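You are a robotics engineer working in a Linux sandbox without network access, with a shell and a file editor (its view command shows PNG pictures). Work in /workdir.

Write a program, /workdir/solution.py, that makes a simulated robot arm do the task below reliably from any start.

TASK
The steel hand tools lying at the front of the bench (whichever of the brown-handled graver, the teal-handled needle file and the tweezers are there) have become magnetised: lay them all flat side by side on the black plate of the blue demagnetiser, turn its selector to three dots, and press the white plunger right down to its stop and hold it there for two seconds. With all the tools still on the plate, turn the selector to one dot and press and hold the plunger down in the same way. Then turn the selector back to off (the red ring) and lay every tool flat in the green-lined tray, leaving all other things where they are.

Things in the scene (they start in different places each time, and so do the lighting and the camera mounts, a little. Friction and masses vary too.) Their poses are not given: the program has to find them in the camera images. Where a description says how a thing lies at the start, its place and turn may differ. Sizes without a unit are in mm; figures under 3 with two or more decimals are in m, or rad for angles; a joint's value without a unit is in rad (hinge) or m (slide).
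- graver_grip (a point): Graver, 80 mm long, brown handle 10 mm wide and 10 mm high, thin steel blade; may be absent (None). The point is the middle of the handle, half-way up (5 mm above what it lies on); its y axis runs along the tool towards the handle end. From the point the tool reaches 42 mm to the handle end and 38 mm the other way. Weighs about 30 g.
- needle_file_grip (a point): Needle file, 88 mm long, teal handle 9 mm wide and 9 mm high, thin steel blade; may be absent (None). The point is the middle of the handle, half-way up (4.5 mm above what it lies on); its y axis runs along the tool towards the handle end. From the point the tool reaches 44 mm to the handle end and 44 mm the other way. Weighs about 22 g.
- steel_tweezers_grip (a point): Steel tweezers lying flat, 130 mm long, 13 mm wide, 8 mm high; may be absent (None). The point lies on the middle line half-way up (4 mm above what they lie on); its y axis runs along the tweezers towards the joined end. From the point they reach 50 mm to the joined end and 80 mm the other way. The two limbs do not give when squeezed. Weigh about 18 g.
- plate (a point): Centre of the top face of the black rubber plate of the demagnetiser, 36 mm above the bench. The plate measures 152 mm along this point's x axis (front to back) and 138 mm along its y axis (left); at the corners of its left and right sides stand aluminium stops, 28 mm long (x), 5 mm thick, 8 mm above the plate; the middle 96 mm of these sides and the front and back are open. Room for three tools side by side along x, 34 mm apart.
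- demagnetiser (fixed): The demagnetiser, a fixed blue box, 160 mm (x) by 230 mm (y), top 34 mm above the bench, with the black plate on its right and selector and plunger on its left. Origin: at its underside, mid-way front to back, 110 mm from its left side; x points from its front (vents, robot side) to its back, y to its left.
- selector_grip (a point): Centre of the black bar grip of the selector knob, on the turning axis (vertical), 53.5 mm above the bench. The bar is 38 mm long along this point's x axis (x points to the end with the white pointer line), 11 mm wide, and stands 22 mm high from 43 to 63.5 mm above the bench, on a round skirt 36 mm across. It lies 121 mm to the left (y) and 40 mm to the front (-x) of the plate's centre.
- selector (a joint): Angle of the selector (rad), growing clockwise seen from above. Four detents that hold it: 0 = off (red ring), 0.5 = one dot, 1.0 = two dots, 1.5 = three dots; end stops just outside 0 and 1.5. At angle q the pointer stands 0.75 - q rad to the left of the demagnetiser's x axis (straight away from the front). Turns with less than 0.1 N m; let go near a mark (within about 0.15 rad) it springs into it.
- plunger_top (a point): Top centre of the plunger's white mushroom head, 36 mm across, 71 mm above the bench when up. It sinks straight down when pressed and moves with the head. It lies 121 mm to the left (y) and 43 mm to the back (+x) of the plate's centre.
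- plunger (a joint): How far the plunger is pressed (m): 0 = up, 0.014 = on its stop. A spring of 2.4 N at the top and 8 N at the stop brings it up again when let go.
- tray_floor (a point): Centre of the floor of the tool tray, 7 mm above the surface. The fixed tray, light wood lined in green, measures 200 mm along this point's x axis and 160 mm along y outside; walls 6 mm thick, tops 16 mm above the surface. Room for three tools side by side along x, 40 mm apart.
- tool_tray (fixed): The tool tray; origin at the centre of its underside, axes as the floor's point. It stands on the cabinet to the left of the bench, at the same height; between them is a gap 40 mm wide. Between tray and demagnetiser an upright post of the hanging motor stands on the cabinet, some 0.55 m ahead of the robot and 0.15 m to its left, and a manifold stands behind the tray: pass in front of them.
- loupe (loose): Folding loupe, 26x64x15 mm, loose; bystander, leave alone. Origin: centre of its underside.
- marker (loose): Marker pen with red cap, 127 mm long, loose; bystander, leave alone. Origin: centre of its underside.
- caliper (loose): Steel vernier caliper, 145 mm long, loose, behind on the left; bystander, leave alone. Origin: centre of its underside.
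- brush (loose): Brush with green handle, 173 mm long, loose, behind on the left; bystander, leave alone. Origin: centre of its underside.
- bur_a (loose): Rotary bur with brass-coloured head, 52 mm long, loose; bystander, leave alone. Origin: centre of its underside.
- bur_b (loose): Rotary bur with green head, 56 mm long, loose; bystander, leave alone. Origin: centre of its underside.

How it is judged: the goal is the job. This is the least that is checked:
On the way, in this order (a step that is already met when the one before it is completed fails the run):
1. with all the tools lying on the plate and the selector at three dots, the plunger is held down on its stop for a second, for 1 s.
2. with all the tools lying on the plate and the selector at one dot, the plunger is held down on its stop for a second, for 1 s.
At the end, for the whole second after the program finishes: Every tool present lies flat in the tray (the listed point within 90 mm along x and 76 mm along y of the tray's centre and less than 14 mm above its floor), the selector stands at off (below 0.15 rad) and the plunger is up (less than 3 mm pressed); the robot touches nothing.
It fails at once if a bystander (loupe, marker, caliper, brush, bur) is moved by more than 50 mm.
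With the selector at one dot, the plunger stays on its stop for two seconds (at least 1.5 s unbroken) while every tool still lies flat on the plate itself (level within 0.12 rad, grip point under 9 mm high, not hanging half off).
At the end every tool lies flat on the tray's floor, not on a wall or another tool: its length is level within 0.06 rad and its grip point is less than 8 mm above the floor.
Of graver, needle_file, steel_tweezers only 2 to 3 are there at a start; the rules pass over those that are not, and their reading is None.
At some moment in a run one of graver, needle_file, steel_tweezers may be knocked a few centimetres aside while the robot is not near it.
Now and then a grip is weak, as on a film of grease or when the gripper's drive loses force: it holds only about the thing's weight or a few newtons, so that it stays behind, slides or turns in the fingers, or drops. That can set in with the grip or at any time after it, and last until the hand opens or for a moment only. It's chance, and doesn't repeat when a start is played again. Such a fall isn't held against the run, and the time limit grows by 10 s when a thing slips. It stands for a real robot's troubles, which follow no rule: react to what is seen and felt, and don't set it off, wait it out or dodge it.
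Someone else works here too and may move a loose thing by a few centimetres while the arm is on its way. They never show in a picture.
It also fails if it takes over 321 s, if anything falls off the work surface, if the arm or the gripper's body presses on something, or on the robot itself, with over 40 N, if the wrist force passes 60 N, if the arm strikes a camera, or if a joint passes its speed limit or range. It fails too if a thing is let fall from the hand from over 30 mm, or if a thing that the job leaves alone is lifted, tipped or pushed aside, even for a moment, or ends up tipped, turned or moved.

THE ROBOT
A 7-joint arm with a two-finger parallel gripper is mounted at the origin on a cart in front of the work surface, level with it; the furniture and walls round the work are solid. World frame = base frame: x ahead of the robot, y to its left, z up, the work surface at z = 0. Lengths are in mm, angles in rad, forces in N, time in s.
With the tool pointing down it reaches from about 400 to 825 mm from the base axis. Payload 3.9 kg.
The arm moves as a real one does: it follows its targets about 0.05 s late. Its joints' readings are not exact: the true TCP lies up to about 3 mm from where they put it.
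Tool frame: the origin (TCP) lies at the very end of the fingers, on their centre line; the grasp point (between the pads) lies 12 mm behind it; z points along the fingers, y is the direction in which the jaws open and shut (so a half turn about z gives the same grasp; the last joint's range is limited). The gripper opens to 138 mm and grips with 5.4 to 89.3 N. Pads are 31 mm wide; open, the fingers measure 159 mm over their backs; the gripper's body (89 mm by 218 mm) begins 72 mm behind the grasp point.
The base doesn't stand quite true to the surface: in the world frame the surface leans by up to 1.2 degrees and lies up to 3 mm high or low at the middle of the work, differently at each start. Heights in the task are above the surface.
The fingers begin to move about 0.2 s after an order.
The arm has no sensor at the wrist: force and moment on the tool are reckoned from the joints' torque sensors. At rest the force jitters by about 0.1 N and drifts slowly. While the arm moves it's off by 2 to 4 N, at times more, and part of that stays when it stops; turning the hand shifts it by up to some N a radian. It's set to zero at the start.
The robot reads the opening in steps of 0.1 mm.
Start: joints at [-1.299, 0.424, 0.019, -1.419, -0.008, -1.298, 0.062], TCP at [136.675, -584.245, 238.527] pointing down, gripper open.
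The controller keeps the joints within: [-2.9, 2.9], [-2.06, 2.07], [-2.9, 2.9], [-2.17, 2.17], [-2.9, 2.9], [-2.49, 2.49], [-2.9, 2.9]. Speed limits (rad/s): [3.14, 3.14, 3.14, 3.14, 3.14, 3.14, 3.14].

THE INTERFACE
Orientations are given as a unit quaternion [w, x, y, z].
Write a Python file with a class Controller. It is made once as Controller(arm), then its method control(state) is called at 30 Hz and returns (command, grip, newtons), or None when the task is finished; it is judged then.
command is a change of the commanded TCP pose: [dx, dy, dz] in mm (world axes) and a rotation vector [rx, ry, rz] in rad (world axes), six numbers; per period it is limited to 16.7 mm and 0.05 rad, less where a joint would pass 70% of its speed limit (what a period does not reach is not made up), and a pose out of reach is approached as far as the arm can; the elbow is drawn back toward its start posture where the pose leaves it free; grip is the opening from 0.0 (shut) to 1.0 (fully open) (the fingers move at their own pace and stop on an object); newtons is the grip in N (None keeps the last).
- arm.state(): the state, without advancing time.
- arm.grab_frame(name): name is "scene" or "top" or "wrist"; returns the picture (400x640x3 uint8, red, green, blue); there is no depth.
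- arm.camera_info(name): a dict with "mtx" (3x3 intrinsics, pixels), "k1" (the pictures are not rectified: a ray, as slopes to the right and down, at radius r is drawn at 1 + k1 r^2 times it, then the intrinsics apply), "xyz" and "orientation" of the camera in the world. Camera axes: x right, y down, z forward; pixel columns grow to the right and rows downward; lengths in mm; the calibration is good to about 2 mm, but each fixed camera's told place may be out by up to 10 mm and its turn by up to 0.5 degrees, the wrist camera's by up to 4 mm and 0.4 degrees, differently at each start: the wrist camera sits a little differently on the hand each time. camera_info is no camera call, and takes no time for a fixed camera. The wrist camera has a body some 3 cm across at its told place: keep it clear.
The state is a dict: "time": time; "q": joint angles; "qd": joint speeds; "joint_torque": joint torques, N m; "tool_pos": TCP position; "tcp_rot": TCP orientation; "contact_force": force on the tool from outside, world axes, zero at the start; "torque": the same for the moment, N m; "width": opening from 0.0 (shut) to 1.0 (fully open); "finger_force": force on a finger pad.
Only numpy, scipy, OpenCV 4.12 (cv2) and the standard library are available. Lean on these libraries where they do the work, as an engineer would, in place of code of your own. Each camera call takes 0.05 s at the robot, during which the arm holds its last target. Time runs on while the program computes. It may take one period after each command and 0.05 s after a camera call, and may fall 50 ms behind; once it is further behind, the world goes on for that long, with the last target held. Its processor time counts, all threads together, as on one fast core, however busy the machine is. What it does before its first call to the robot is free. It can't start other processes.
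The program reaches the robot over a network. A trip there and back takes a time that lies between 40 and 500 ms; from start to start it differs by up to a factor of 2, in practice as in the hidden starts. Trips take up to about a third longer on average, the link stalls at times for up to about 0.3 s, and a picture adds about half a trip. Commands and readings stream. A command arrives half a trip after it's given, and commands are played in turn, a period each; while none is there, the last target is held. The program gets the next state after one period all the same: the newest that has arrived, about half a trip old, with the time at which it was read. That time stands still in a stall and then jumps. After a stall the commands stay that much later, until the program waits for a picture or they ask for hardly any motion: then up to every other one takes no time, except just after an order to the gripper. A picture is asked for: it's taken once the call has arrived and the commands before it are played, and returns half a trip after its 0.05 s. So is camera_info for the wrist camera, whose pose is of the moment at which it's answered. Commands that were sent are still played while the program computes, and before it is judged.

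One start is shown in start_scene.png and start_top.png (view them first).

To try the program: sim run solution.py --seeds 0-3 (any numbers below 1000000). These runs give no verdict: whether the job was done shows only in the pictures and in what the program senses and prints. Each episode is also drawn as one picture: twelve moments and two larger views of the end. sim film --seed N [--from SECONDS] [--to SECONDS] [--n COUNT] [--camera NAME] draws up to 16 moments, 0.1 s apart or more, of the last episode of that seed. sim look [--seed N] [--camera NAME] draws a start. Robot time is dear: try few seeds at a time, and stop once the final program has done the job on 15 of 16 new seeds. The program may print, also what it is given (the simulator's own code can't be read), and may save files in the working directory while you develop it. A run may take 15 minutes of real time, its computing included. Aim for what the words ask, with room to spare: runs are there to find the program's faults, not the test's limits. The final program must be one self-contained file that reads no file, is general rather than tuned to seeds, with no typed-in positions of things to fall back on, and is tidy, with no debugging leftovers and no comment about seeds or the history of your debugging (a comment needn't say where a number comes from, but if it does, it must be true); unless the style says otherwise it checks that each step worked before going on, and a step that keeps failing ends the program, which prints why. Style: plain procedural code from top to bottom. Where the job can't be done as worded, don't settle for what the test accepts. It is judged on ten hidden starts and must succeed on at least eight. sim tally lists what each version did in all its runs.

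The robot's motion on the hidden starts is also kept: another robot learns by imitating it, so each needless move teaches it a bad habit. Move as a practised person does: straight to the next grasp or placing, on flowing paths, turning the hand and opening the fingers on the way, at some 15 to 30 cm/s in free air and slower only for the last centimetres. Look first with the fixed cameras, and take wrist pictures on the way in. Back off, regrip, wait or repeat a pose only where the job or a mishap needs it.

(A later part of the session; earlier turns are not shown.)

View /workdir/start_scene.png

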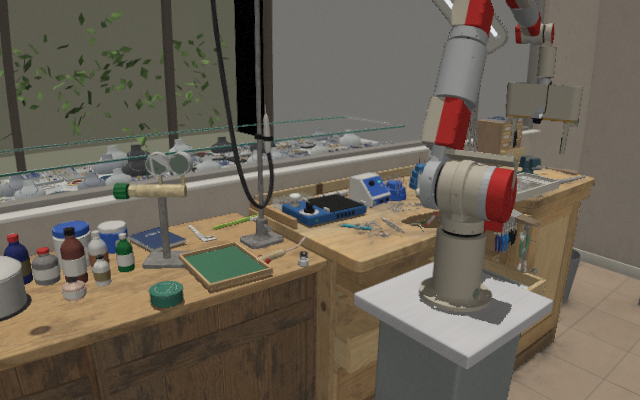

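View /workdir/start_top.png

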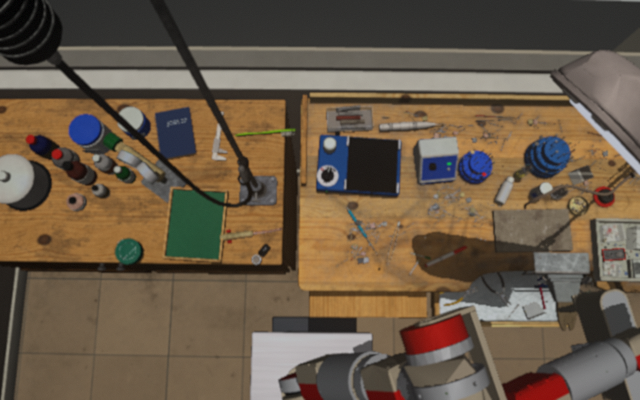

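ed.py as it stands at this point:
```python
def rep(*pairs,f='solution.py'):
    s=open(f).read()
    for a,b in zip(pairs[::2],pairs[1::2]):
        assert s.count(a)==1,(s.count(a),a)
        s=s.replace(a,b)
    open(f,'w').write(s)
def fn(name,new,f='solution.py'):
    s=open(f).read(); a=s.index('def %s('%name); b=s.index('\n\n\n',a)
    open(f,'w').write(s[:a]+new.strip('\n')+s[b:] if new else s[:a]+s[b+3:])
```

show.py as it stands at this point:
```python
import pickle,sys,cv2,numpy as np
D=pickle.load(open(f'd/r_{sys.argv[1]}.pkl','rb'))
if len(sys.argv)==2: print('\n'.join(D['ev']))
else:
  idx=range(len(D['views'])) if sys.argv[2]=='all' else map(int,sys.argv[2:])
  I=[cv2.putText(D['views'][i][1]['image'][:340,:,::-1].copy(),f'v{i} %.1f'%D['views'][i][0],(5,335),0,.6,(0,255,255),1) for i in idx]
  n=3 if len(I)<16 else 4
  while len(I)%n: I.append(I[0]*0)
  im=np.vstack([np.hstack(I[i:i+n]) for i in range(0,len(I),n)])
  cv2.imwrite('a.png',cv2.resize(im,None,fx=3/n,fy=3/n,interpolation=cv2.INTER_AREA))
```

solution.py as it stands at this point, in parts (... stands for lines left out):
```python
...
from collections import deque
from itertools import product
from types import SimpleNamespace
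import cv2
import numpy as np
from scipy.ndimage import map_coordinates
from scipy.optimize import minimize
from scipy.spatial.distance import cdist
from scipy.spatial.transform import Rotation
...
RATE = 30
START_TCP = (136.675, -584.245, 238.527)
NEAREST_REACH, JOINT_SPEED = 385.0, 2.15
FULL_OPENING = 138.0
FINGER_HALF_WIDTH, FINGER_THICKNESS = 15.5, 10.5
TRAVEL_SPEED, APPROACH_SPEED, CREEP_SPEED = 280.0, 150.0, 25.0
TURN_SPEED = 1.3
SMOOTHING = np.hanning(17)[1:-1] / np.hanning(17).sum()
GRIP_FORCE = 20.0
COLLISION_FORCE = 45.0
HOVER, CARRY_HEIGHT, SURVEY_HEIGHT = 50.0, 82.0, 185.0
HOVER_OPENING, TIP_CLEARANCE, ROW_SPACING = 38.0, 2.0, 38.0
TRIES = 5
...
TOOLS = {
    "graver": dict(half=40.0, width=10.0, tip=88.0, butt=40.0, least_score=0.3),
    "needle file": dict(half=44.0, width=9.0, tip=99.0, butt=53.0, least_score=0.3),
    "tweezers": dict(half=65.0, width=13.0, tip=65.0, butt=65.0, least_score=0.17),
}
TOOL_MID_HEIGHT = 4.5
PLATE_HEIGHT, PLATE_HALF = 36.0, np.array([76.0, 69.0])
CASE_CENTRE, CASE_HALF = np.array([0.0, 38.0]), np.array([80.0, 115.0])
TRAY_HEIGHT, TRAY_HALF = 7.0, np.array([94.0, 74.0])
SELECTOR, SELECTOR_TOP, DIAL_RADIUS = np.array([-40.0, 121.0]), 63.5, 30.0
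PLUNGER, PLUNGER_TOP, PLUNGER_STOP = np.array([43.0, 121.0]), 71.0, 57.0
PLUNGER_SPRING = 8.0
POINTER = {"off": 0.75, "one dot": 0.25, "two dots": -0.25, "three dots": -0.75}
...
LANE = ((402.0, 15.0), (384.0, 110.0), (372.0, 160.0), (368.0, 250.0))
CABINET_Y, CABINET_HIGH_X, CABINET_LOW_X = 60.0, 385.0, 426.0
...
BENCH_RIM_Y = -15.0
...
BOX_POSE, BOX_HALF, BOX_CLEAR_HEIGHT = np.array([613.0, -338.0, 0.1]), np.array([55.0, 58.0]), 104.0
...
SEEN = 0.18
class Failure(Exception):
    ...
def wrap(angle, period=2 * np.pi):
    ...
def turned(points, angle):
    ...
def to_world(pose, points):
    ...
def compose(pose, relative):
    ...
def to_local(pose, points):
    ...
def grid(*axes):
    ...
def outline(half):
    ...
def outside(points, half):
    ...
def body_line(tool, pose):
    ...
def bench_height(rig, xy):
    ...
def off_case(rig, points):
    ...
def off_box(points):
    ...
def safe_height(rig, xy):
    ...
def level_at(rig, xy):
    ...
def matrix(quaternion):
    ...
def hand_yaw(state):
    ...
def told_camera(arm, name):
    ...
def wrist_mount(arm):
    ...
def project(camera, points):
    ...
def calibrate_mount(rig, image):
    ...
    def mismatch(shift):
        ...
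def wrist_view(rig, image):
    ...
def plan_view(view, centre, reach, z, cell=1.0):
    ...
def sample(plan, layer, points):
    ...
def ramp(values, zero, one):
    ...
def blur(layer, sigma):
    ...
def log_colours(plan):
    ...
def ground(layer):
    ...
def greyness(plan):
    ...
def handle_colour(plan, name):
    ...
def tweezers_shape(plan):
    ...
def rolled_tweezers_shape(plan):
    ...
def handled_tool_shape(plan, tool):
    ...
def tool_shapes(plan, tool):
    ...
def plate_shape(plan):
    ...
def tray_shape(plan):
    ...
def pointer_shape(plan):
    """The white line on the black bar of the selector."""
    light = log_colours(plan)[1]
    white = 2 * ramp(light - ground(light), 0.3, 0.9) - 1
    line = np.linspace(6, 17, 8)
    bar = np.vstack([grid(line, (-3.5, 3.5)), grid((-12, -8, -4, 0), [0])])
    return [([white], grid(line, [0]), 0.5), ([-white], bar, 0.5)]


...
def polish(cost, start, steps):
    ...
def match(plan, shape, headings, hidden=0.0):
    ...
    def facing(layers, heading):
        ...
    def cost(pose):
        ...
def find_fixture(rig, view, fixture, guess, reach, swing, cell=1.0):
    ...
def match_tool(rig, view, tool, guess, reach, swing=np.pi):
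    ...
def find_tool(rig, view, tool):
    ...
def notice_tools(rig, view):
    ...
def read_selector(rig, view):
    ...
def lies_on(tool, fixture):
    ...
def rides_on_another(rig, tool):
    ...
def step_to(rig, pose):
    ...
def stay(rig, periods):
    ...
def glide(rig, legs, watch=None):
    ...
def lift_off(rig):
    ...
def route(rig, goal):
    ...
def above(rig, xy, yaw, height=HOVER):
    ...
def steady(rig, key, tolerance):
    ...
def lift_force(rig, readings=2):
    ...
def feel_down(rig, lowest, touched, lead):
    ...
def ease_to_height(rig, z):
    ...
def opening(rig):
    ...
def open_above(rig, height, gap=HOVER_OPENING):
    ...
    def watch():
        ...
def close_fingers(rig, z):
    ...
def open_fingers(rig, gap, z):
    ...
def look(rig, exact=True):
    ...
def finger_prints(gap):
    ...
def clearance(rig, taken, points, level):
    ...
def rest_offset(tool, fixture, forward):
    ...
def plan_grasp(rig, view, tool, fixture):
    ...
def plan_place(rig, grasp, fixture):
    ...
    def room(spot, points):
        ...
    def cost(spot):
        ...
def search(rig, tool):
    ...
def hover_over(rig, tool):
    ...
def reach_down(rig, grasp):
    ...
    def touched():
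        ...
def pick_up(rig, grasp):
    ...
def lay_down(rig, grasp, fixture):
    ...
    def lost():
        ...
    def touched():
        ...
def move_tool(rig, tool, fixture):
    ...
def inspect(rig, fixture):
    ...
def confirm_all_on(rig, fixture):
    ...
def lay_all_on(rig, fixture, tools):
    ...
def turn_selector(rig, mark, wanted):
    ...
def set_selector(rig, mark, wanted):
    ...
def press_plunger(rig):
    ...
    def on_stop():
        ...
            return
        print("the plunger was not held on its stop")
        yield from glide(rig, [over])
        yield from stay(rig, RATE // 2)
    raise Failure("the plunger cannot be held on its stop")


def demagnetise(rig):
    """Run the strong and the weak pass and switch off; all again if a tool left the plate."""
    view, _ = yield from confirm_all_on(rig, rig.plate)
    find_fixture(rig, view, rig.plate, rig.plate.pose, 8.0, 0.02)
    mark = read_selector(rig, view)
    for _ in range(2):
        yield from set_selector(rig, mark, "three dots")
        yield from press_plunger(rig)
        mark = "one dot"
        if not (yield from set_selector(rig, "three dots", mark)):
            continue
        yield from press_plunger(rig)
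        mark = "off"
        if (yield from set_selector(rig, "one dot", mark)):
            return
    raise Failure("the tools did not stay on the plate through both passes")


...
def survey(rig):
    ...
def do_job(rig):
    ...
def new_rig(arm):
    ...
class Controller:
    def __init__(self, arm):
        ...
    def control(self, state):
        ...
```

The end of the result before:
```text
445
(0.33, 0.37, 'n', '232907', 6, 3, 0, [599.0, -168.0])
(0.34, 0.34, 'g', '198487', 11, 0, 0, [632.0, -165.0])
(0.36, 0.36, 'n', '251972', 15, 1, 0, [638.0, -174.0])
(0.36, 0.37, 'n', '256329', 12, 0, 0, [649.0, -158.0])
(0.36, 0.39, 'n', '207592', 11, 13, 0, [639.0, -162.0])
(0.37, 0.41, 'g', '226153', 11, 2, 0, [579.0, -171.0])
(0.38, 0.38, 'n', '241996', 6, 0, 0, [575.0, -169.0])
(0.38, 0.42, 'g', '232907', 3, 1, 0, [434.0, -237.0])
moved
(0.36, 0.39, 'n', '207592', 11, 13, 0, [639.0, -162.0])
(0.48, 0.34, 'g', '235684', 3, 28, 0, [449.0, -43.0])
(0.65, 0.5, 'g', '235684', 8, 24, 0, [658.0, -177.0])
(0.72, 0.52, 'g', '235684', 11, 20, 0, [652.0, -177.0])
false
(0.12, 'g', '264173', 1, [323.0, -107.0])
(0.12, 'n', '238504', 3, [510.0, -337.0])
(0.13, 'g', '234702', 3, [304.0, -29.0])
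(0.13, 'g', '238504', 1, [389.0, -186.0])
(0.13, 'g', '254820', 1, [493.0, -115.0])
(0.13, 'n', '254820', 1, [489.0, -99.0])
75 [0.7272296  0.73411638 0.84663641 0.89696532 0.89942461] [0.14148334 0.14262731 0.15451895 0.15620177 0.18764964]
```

```bash
cd /workdir; python3 - <<'E'
from ed import rep,fn
rep('white = 2 * ramp(light - ground(light), 0.3, 0.9) - 1','white = blur(2 * ramp(light - ground(light), 0.3, 1.0) - 1, 1.5)',
'np.linspace(6, 17, 8)','np.linspace(4, 17, 10)','grid(line, (-3.5, 3.5)), grid((-12, -8, -4, 0), [0])','grid(line, (-2.5, 2.5)), grid((-10, -6, -2, 0), [0])')
E
python3 t4.py | tail -1
```

```text
75 [0.4561758  0.50676924 0.51231301 0.51363873 0.54834467] [0.08193467 0.08896331 0.12408087 0.16372731 0.17941209]
```

```bash
cd /workdir; python3 - <<'E'
import pickle,glob,re,numpy as np,solution as S,cv2
from types import SimpleNamespace as N
R=[]
for f in sorted(glob.glob('d/r_*')):
  D=pickle.load(open(f,'rb')); rig=N(plate=N(pose=D['fix'][0]),touches=D['fix'][2])
  for e in D['ev']:
    m=re.search(r'v(\d+) read_selector (.*)',e)
    if m:
      c=S.to_world(rig.plate.pose,S.SELECTOR); pl=S.plan_view(D['views'][int(m[1])][1],c,22.,S.bench_height(rig,c)[0]+63.5,.5); sh=S.pointer_shape(pl); q,s=S.match(pl,sh,rig.plate.pose[2]+np.linspace(-.9,.9,19))
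      d=q[2]-rig.plate.pose[2]-S.POINTER[m[2]]; R.append((abs(d),d,f,m[1],m[2],q[:2]-c,np.vstack([pl.rgb[::-1,::-1,::-1],np.dstack([(sh[0][0][0]*pl.seen)[::-1,::-1]*127+127]*3)])))
R.sort(key=lambda r:-r[0])
for r in R[:5]: print(r[1:6])
print(np.mean([r[5] for r in R],0),np.std([r[5] for r in R],0))
cv2.imwrite('a.png',cv2.resize(np.hstack([r[6] for r in R[:5]]).astype(np.uint8),None,fx=3,fy=3))
E
```

View /workdir/a.png

```text
(np.float64(-0.17941208916569107), 'd/r_255351.pkl', '7', 'off', array([-0.84329723,  1.39999874]))
(np.float64(0.16372730840645677), 'd/r_207592.pkl', '8', 'three dots', array([-0.88943042, -1.98788222]))
(np.float64(-0.12408087357568487), 'd/r_207592.pkl', '10', 'off', array([-2.04010246, -0.32496948]))
(np.float64(-0.08896331270752433), 'd/r_198487.pkl', '10', 'off', array([-3.10415884, -0.31691124]))
(np.float64(-0.08193466988270726), 'd/r_241996.pkl', '10', 'off', array([-0.68612605, -0.92624195]))
[-0.7295294  0.1818237] [1.10820436 1.17498674]
```

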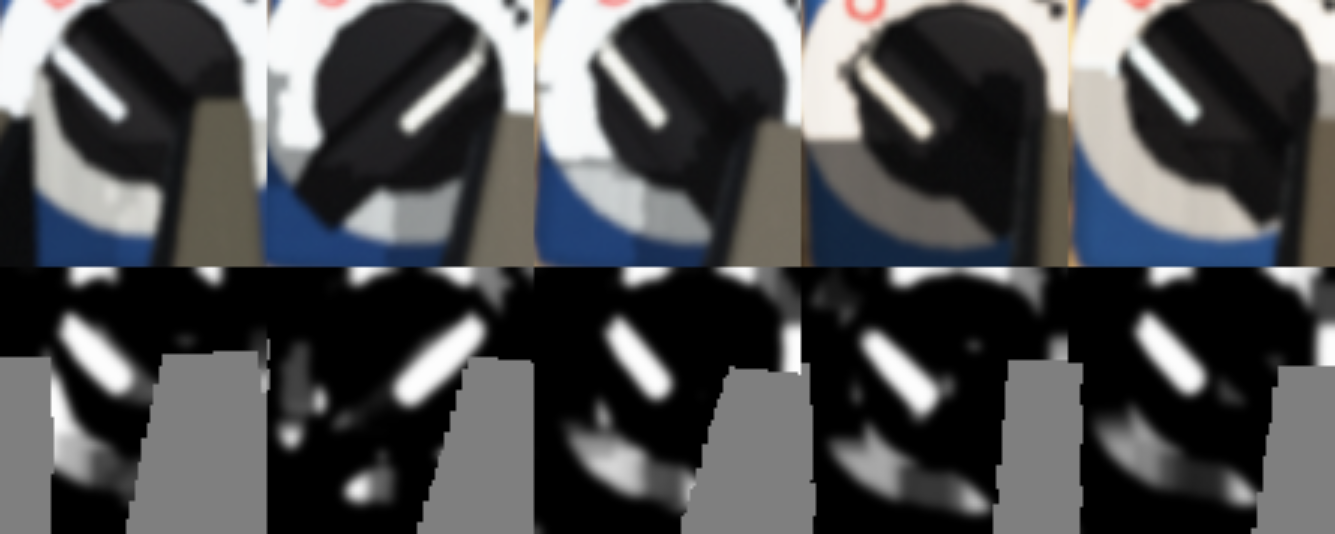

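```bash
cd /workdir; python3 - <<'E'
from ed import rep,fn
rep('''    light = log_colours(plan)[1]
''','''    plan.seen[:] = 1  # The fingers beside the bar are as good a background as the bar itself.
    light = log_colours(plan)[1]
''')
E
python3 t4.py | tail -1; sim run solution.py --seeds 2000 | grep -v drawn; sim run solution.py --seeds 3000-3007 | tee f1.txt | grep -v drawn
```

```text
75 [0.4561758  0.52037632 0.52288866 0.53266609 0.54834467] [0.06990706 0.07589186 0.08193467 0.08896331 0.12919324]
seed 2000: ran (125.74 s, 9.84 s of it while the program computed)
  peaks (forces smoothed over 0.04 s; joint_speed as a share of its limit): {'wrist_N': 35.58, 'joint_speed': 0.37}; upsets: ['graver was moved 18 mm at 2.1 s', 'needle_file knocked at 73.5 s']
  printed:
    the needle file slipped from the fingers
    the needle file is not where it was
    the graver does not lie properly on the tray
    the graver is not where it was
    the graver is not where it was
    the graver is not where it was
    the graver is not where it was
    the graver is not where it was
    stopped: the graver could not be brought to the tray
1 run
seed 3000: ran (95.03 s, 2.83 s of it while the program computed)
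  peaks (forces smoothed over 0.04 s; joint_speed as a share of its limit): {'wrist_N': 20.44, 'joint_speed': 0.37}; upsets: ['graver was moved 17 mm at 2.7 s']
  printed:
    the tweezers slipped from the fingers
    done: tweezers, needle file, graver
seed 3001: ran (86.15 s, 2.35 s of it while the program computed)
  peaks (forces smoothed over 0.04 s; joint_speed as a share of its limit): {'wrist_N': 23.67, 'joint_speed': 0.41}; upsets: ['graver knocked at 63.8 s']
  printed:
    done: tweezers, needle file, graver
seed 3002: ran (89.42 s, 2.86 s of it while the program computed)
  peaks (forces smoothed over 0.04 s; joint_speed as a share of its limit): {'wrist_N': 21.09, 'joint_speed': 0.37}; upsets: ['steel_tweezers knocked at 62.3 s']
  printed:
    the graver slipped from the fingers
    done: tweezers, needle file, graver
seed 3003: ran (91.55 s, 3.16 s of it while the program computed)
  peaks (forces smoothed over 0.04 s; joint_speed as a share of its limit): {'wrist_N': 24.03, 'joint_speed': 0.43}; upsets: ['steel_tweezers knocked at 61.2 s']
  printed:
    done: tweezers, needle file, graver
seed 3004: ran (70.66 s, 3.72 s of it while the program computed)
  peaks (forces smoothed over 0.04 s; joint_speed as a share of its limit): {'wrist_N': 21.49, 'joint_speed': 0.37}; upsets: ['graver knocked at 58.9 s']
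  printed:
    done: needle file, graver
seed 3005: ran (98.92 s, 5.68 s of it while the program computed)
  peaks (forces smoothed over 0.04 s; joint_speed as a share of its limit): {'wrist_N': 21.21, 'joint_speed': 0.38}; upsets: ['graver was moved 35 mm at 3.1 s', 'steel_tweezers knocked at 67.3 s']
  printed:
    the needle file slipped from the fingers
    the tweezers is not where it was
    done: tweezers, graver, needle file
seed 3006: ran (83.08 s, 2.77 s of it while the program computed)
  peaks (forces smoothed over 0.04 s; joint_speed as a share of its limit): {'wrist_N': 18.62, 'joint_speed': 0.38}; upsets: ['graver was moved 27 mm at 2.6 s', 'graver knocked at 51.4 s']
  printed:
    missed the graver: the fingers stopped at 0.5 mm
    missed the graver: the fingers stopped at 0.5 mm
    missed the graver: the fingers stopped at 0.5 mm
    missed the graver: the fingers stopped at 0.5 mm
    missed the graver: the fingers stopped at 0.5 mm
    stopped: the graver could not be brought to the tray
seed 3007: ran (88.98 s, 5.71 s of it while the program computed)
  peaks (forces smoothed over 0.04 s; joint_speed as a share of its limit): {'wrist_N': 21.43, 'joint_speed': 0.52}; upsets: ['graver was moved 22 mm at 3.0 s', 'steel_tweezers knocked at 60.4 s']
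  printed:
    done: tweezers, needle file, graver
8 run
```

```bash
cd /workdir; sim film --seed 2000 --from 80 --to 118 --n 16 --camera wrist; cat solution.py hooks.py > dev.py; sim run dev.py --seeds 3006 | tee out.txt; n=$(grep -o 'id [0-9]*' out.txt | cut -c4-); python3 show.py $n | grep fixture;  python3 show.py $n | awk '$1>55' | head -24; python3 show.py $n 8 11 12
```

View /workdir/a.png

```text
picture: /workdir/pics/part_1_2000.png
seed 3006: ran (70.66 s, 2.62 s of it while the program computed)
  peaks (forces smoothed over 0.04 s; joint_speed as a share of its limit): {'wrist_N': 20.35, 'joint_speed': 0.38}; upsets: ['graver was moved 27 mm at 2.5 s', 'graver knocked at 50.9 s']
  printed:
    69.0 done: graver, needle file
    id 242008
seed 3006 drawn, picture: /workdir/pics/film_79_3006.png
1 run
0.0 v-1 find_fixture plate True [ 597.15 -161.79    0.04]
0.0 v-1 find_fixture tray True [429.28 342.85   0.07]
3.3 v0 find_fixture plate True [ 598.58 -163.06    0.03]
10.3 v2 find_fixture plate True [ 599.97 -161.56    0.02]
22.2 v5 find_fixture plate True [ 598.25 -163.12    0.02]
52.8 v10 find_fixture tray True [430.58 342.2    0.06]
58.1 v11 look [ 619.42 -139.93   85.26    0.  ] [0.26 2.57 0.55]
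58.1 v11 match_tool graver [ 595.94 -160.72    2.73] -0.07 d [-23.48 -20.79]
58.1 v11 match_tool graver [ 684.13 -189.93    2.95] 0.87 d [ 64.71 -50.  ]
60.0 v12 look [ 684.13 -189.93   48.81   -0.2 ] [ 0.2  -0.74 -1.84]
60.0 v12 match_tool graver [ 674.3  -178.39    2.88] 0.36 d [-9.83 11.54]
60.0 v12 match_tool graver [ 674.32 -178.38    2.88] 0.36 d [-9.81 11.55]
60.0 v12 plan_grasp [11.5 -0. ] 26.00000000000004 1 0.1
61.6 v12 feel_down None low 36.9 ff 0.0 F 1.2 [ 663.21 -175.39   36.95   -0.26] [-1.05  0.5 ]
62.1 v12 close_fingers 9.5 [ 1.41  3.53 -0.83] 19.999862015247345
62.1 v12 plan_place [415.92 360.32   0.06] 16.655425891059284
65.7 v13 look [385.   360.32  59.57   0.06] [-0.42 -0.39  0.26]
65.7 v13 match_tool needle file [444.55 324.73   3.19] 0.97 d [ 2.17 -0.51]
65.7 v13 plan_place [415.92 360.32   0.06] 17.140977980801743
67.2 v13 feel_down 8.3 low -0.8 ff 28.7 F 15.2 [415.92 360.32   5.16   0.06] [2.57 0.58]
69.0 v14 look [385.   360.32  79.57   0.06] [ 1.53 -1.59  0.22]
69.0 v14 match_tool graver [453.26 363.04   3.2 ] 0.81 d [24.93  0.52]
69.0 v14 match_tool graver [453.4  363.21   3.2 ] 0.8 d [25.07  0.69]
69.0 v14 match_tool needle file [444.71 324.09   3.2 ] 0.97 d [ 0.16 -0.64]
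69.0 v14 done: graver, needle file
```

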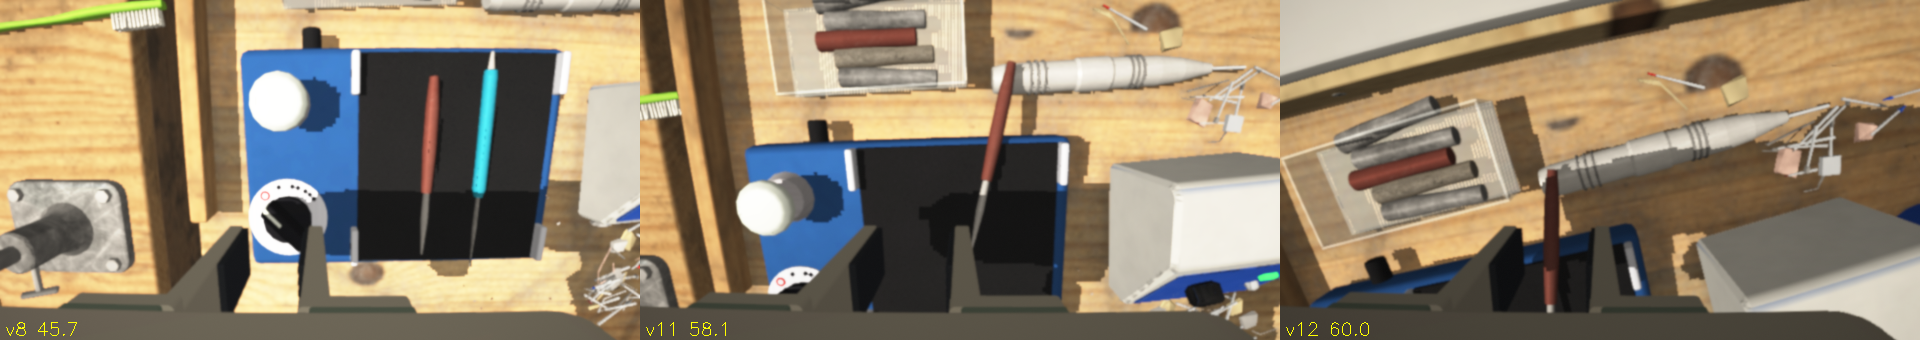

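View /workdir/pics/part_1_2000.png

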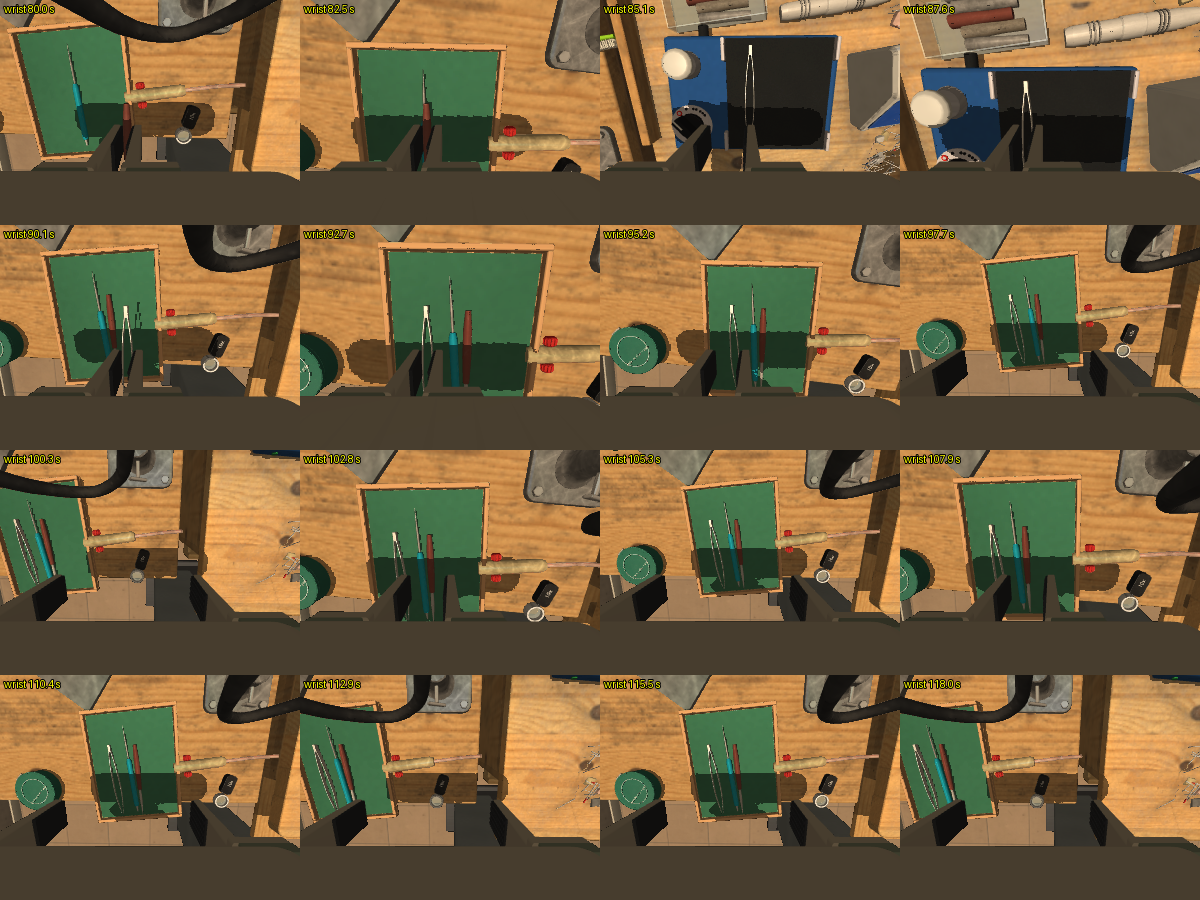

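```bash
cd /workdir; printf '\ndef demagnetise(rig):\n    yield from confirm_all_on(rig,rig.plate)\n' > drop.py; cp d/r_235684.pkl d/r_235684b.pkl; cat solution.py hooks.py drop.py | sed 's/^TRIES = 5/TRIES = 2/' > dev2.py; sim run dev2.py --seeds 2000; python3 show.py 235684 | awk '$1>34' | grep -E "match|plan_place|feel"| head -40; python3 show.py 235684 9 11 13 14 -2 -1
```

View /workdir/a.png

```text
seed 2000: ran (77.92 s, 6.58 s of it while the program computed)
  peaks (forces smoothed over 0.04 s; joint_speed as a share of its limit): {'wrist_N': 25.93, 'joint_speed': 0.34}; upsets: ['graver was moved 18 mm at 2.2 s', 'needle_file knocked at 54.1 s']
  printed:
    64.3 the graver does not lie properly on the tray
    66.0 the graver is not where it was
    72.3 the graver is not where it was
    76.3 stopped: the graver could not be brought to the tray
    id 235684
seed 2000 drawn, picture: /workdir/pics/film_80_2000.png
1 run
35.5 v8 feel_down None low 41.2 ff 0.0 F -0.9 [ 614.6  -212.05   41.18   -0.05] [3.18 0.36]
36.0 v8 plan_place [375.11 285.2    0.12] 20.986262538159593
39.7 v9 plan_place [375.18 280.67   0.1 ] 20.986262538159593
41.2 v9 feel_down 5.0 low -12.0 ff 20.1 F 19.2 [375.18 280.67   1.89   0.1 ] [-1.28  2.44]
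44.9 v10 match_tool graver [ 635.51 -175.51    3.1 ] 0.76 d [-1.94 -0.48]
44.9 v10 match_tool tweezers [ 622.91 -136.68    3.11] 0.13 d [ 1.08 -0.21]
44.9 v10 match_tool tweezers [ 622.87 -136.7     3.11] 0.13 d [ 1.04 -0.24]
46.5 v10 feel_down None low 40.4 ff 0.0 F 0.5 [ 635.51 -175.51   40.45   -0.04] [2.45 0.32]
47.0 v10 plan_place [399.38 321.19   0.1 ] 17.833290168784607
50.5 v11 match_tool needle file [375.53 281.26   0.1 ] 0.79 d [-0.01  0.29]
50.5 v11 plan_place [399.38 321.19   0.1 ] 17.55978174019514
52.0 v11 feel_down 3.4 low -8.2 ff 20.0 F 4.5 [399.38 321.19   0.2    0.1 ] [-4.75  0.62]
56.0 v12 match_tool tweezers [ 621.78 -136.51    3.09] 0.77 d [-0.05 -0.05]
57.2 v12 feel_down None low 39.9 ff 0.0 F -1.0 [ 621.78 -136.51   39.92   -0.05] [1.92 0.34]
57.7 v12 plan_place [377.8  357.28   0.1 ] 16.00244598594287
61.0 v13 match_tool graver [401.88 322.52   3.2 ] -0.03 d [1.92 0.92]
61.0 v13 match_tool graver [280.95 318.6    6.28] 0.12 d [-119.01   -3.  ]
61.0 v13 match_tool needle file [375.24 311.58   0.05] 0.92 d [-0.29 30.31]
61.0 v13 match_tool needle file [374.52 311.44   0.04] 0.92 d [-1.   30.17]
61.0 v13 plan_place [377.8  357.28   0.1 ] 16.00244598594287
62.8 v13 feel_down 2.8 low -8.2 ff 20.2 F 13.8 [377.8  357.28  -0.35   0.1 ] [-5.18  0.52]
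64.3 v14 match_tool tweezers [377.11 358.99   3.25] 0.65 d [-1.26  1.1 ]
64.3 v14 match_tool graver [401.02 325.79   3.11] -0.15 d [1.06 4.19]
64.3 v14 match_tool graver [276.59 347.     0.22] 0.1 d [-123.37   25.4 ]
64.3 v14 match_tool needle file [374.37 312.87   0.05] 0.91 d [-0.16  1.43]
66.0 v15 match_tool graver [399.78 322.55   3.18] -0.11 d [-0.18  0.95]
66.0 v15 match_tool graver [280.41 313.83   6.39] 0.09 d [-119.55   -7.77]
67.5 v16 match_tool graver [289.06 496.54   0.6 ] 0.04 d [-123.94  174.95]
68.7 v17 match_tool graver [288.33 496.82   0.58] 0.04 d [-124.67  175.43]
70.5 v18 match_tool graver [402.58 324.62  -3.09] 0.69 d [-10.42 164.62]
72.3 v19 match_tool graver [387.67 321.77  -3.1 ] -0.1 d [-14.91  -2.85]
72.3 v19 match_tool graver [282.01 320.59   0.  ] 0.06 d [-120.56   -4.02]
73.8 v20 match_tool graver [286.05 520.88  -0.45] 0.05 d [-126.95  196.26]
74.7 v21 match_tool graver [289.04 491.24  -0.03] 0.04 d [-123.96  169.85]
76.3 v22 match_tool graver [402.73 323.63  -3.09] 0.69 d [-10.27 163.63]
```

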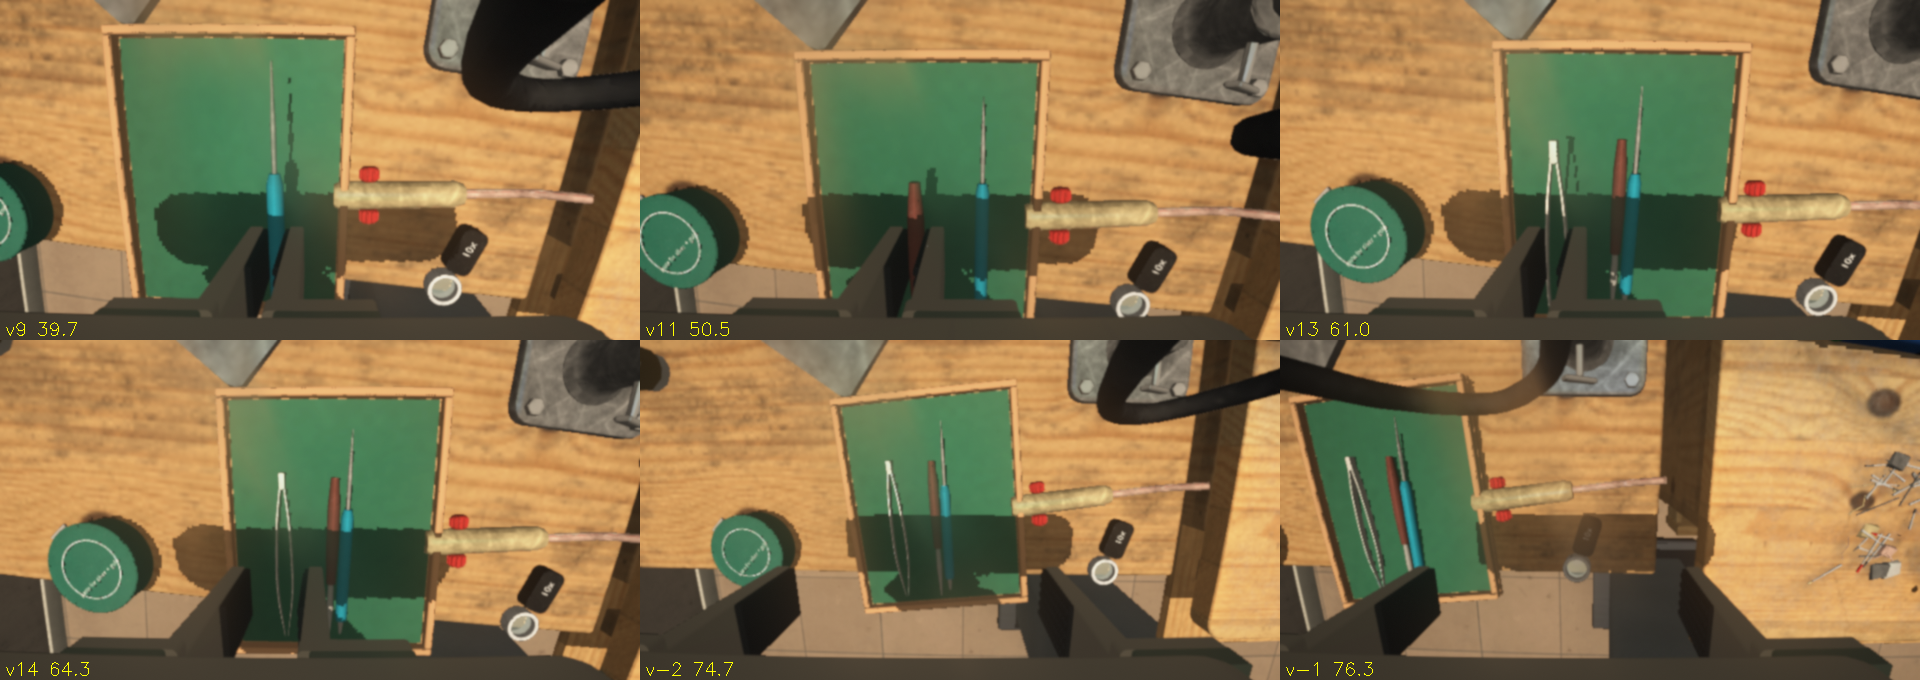

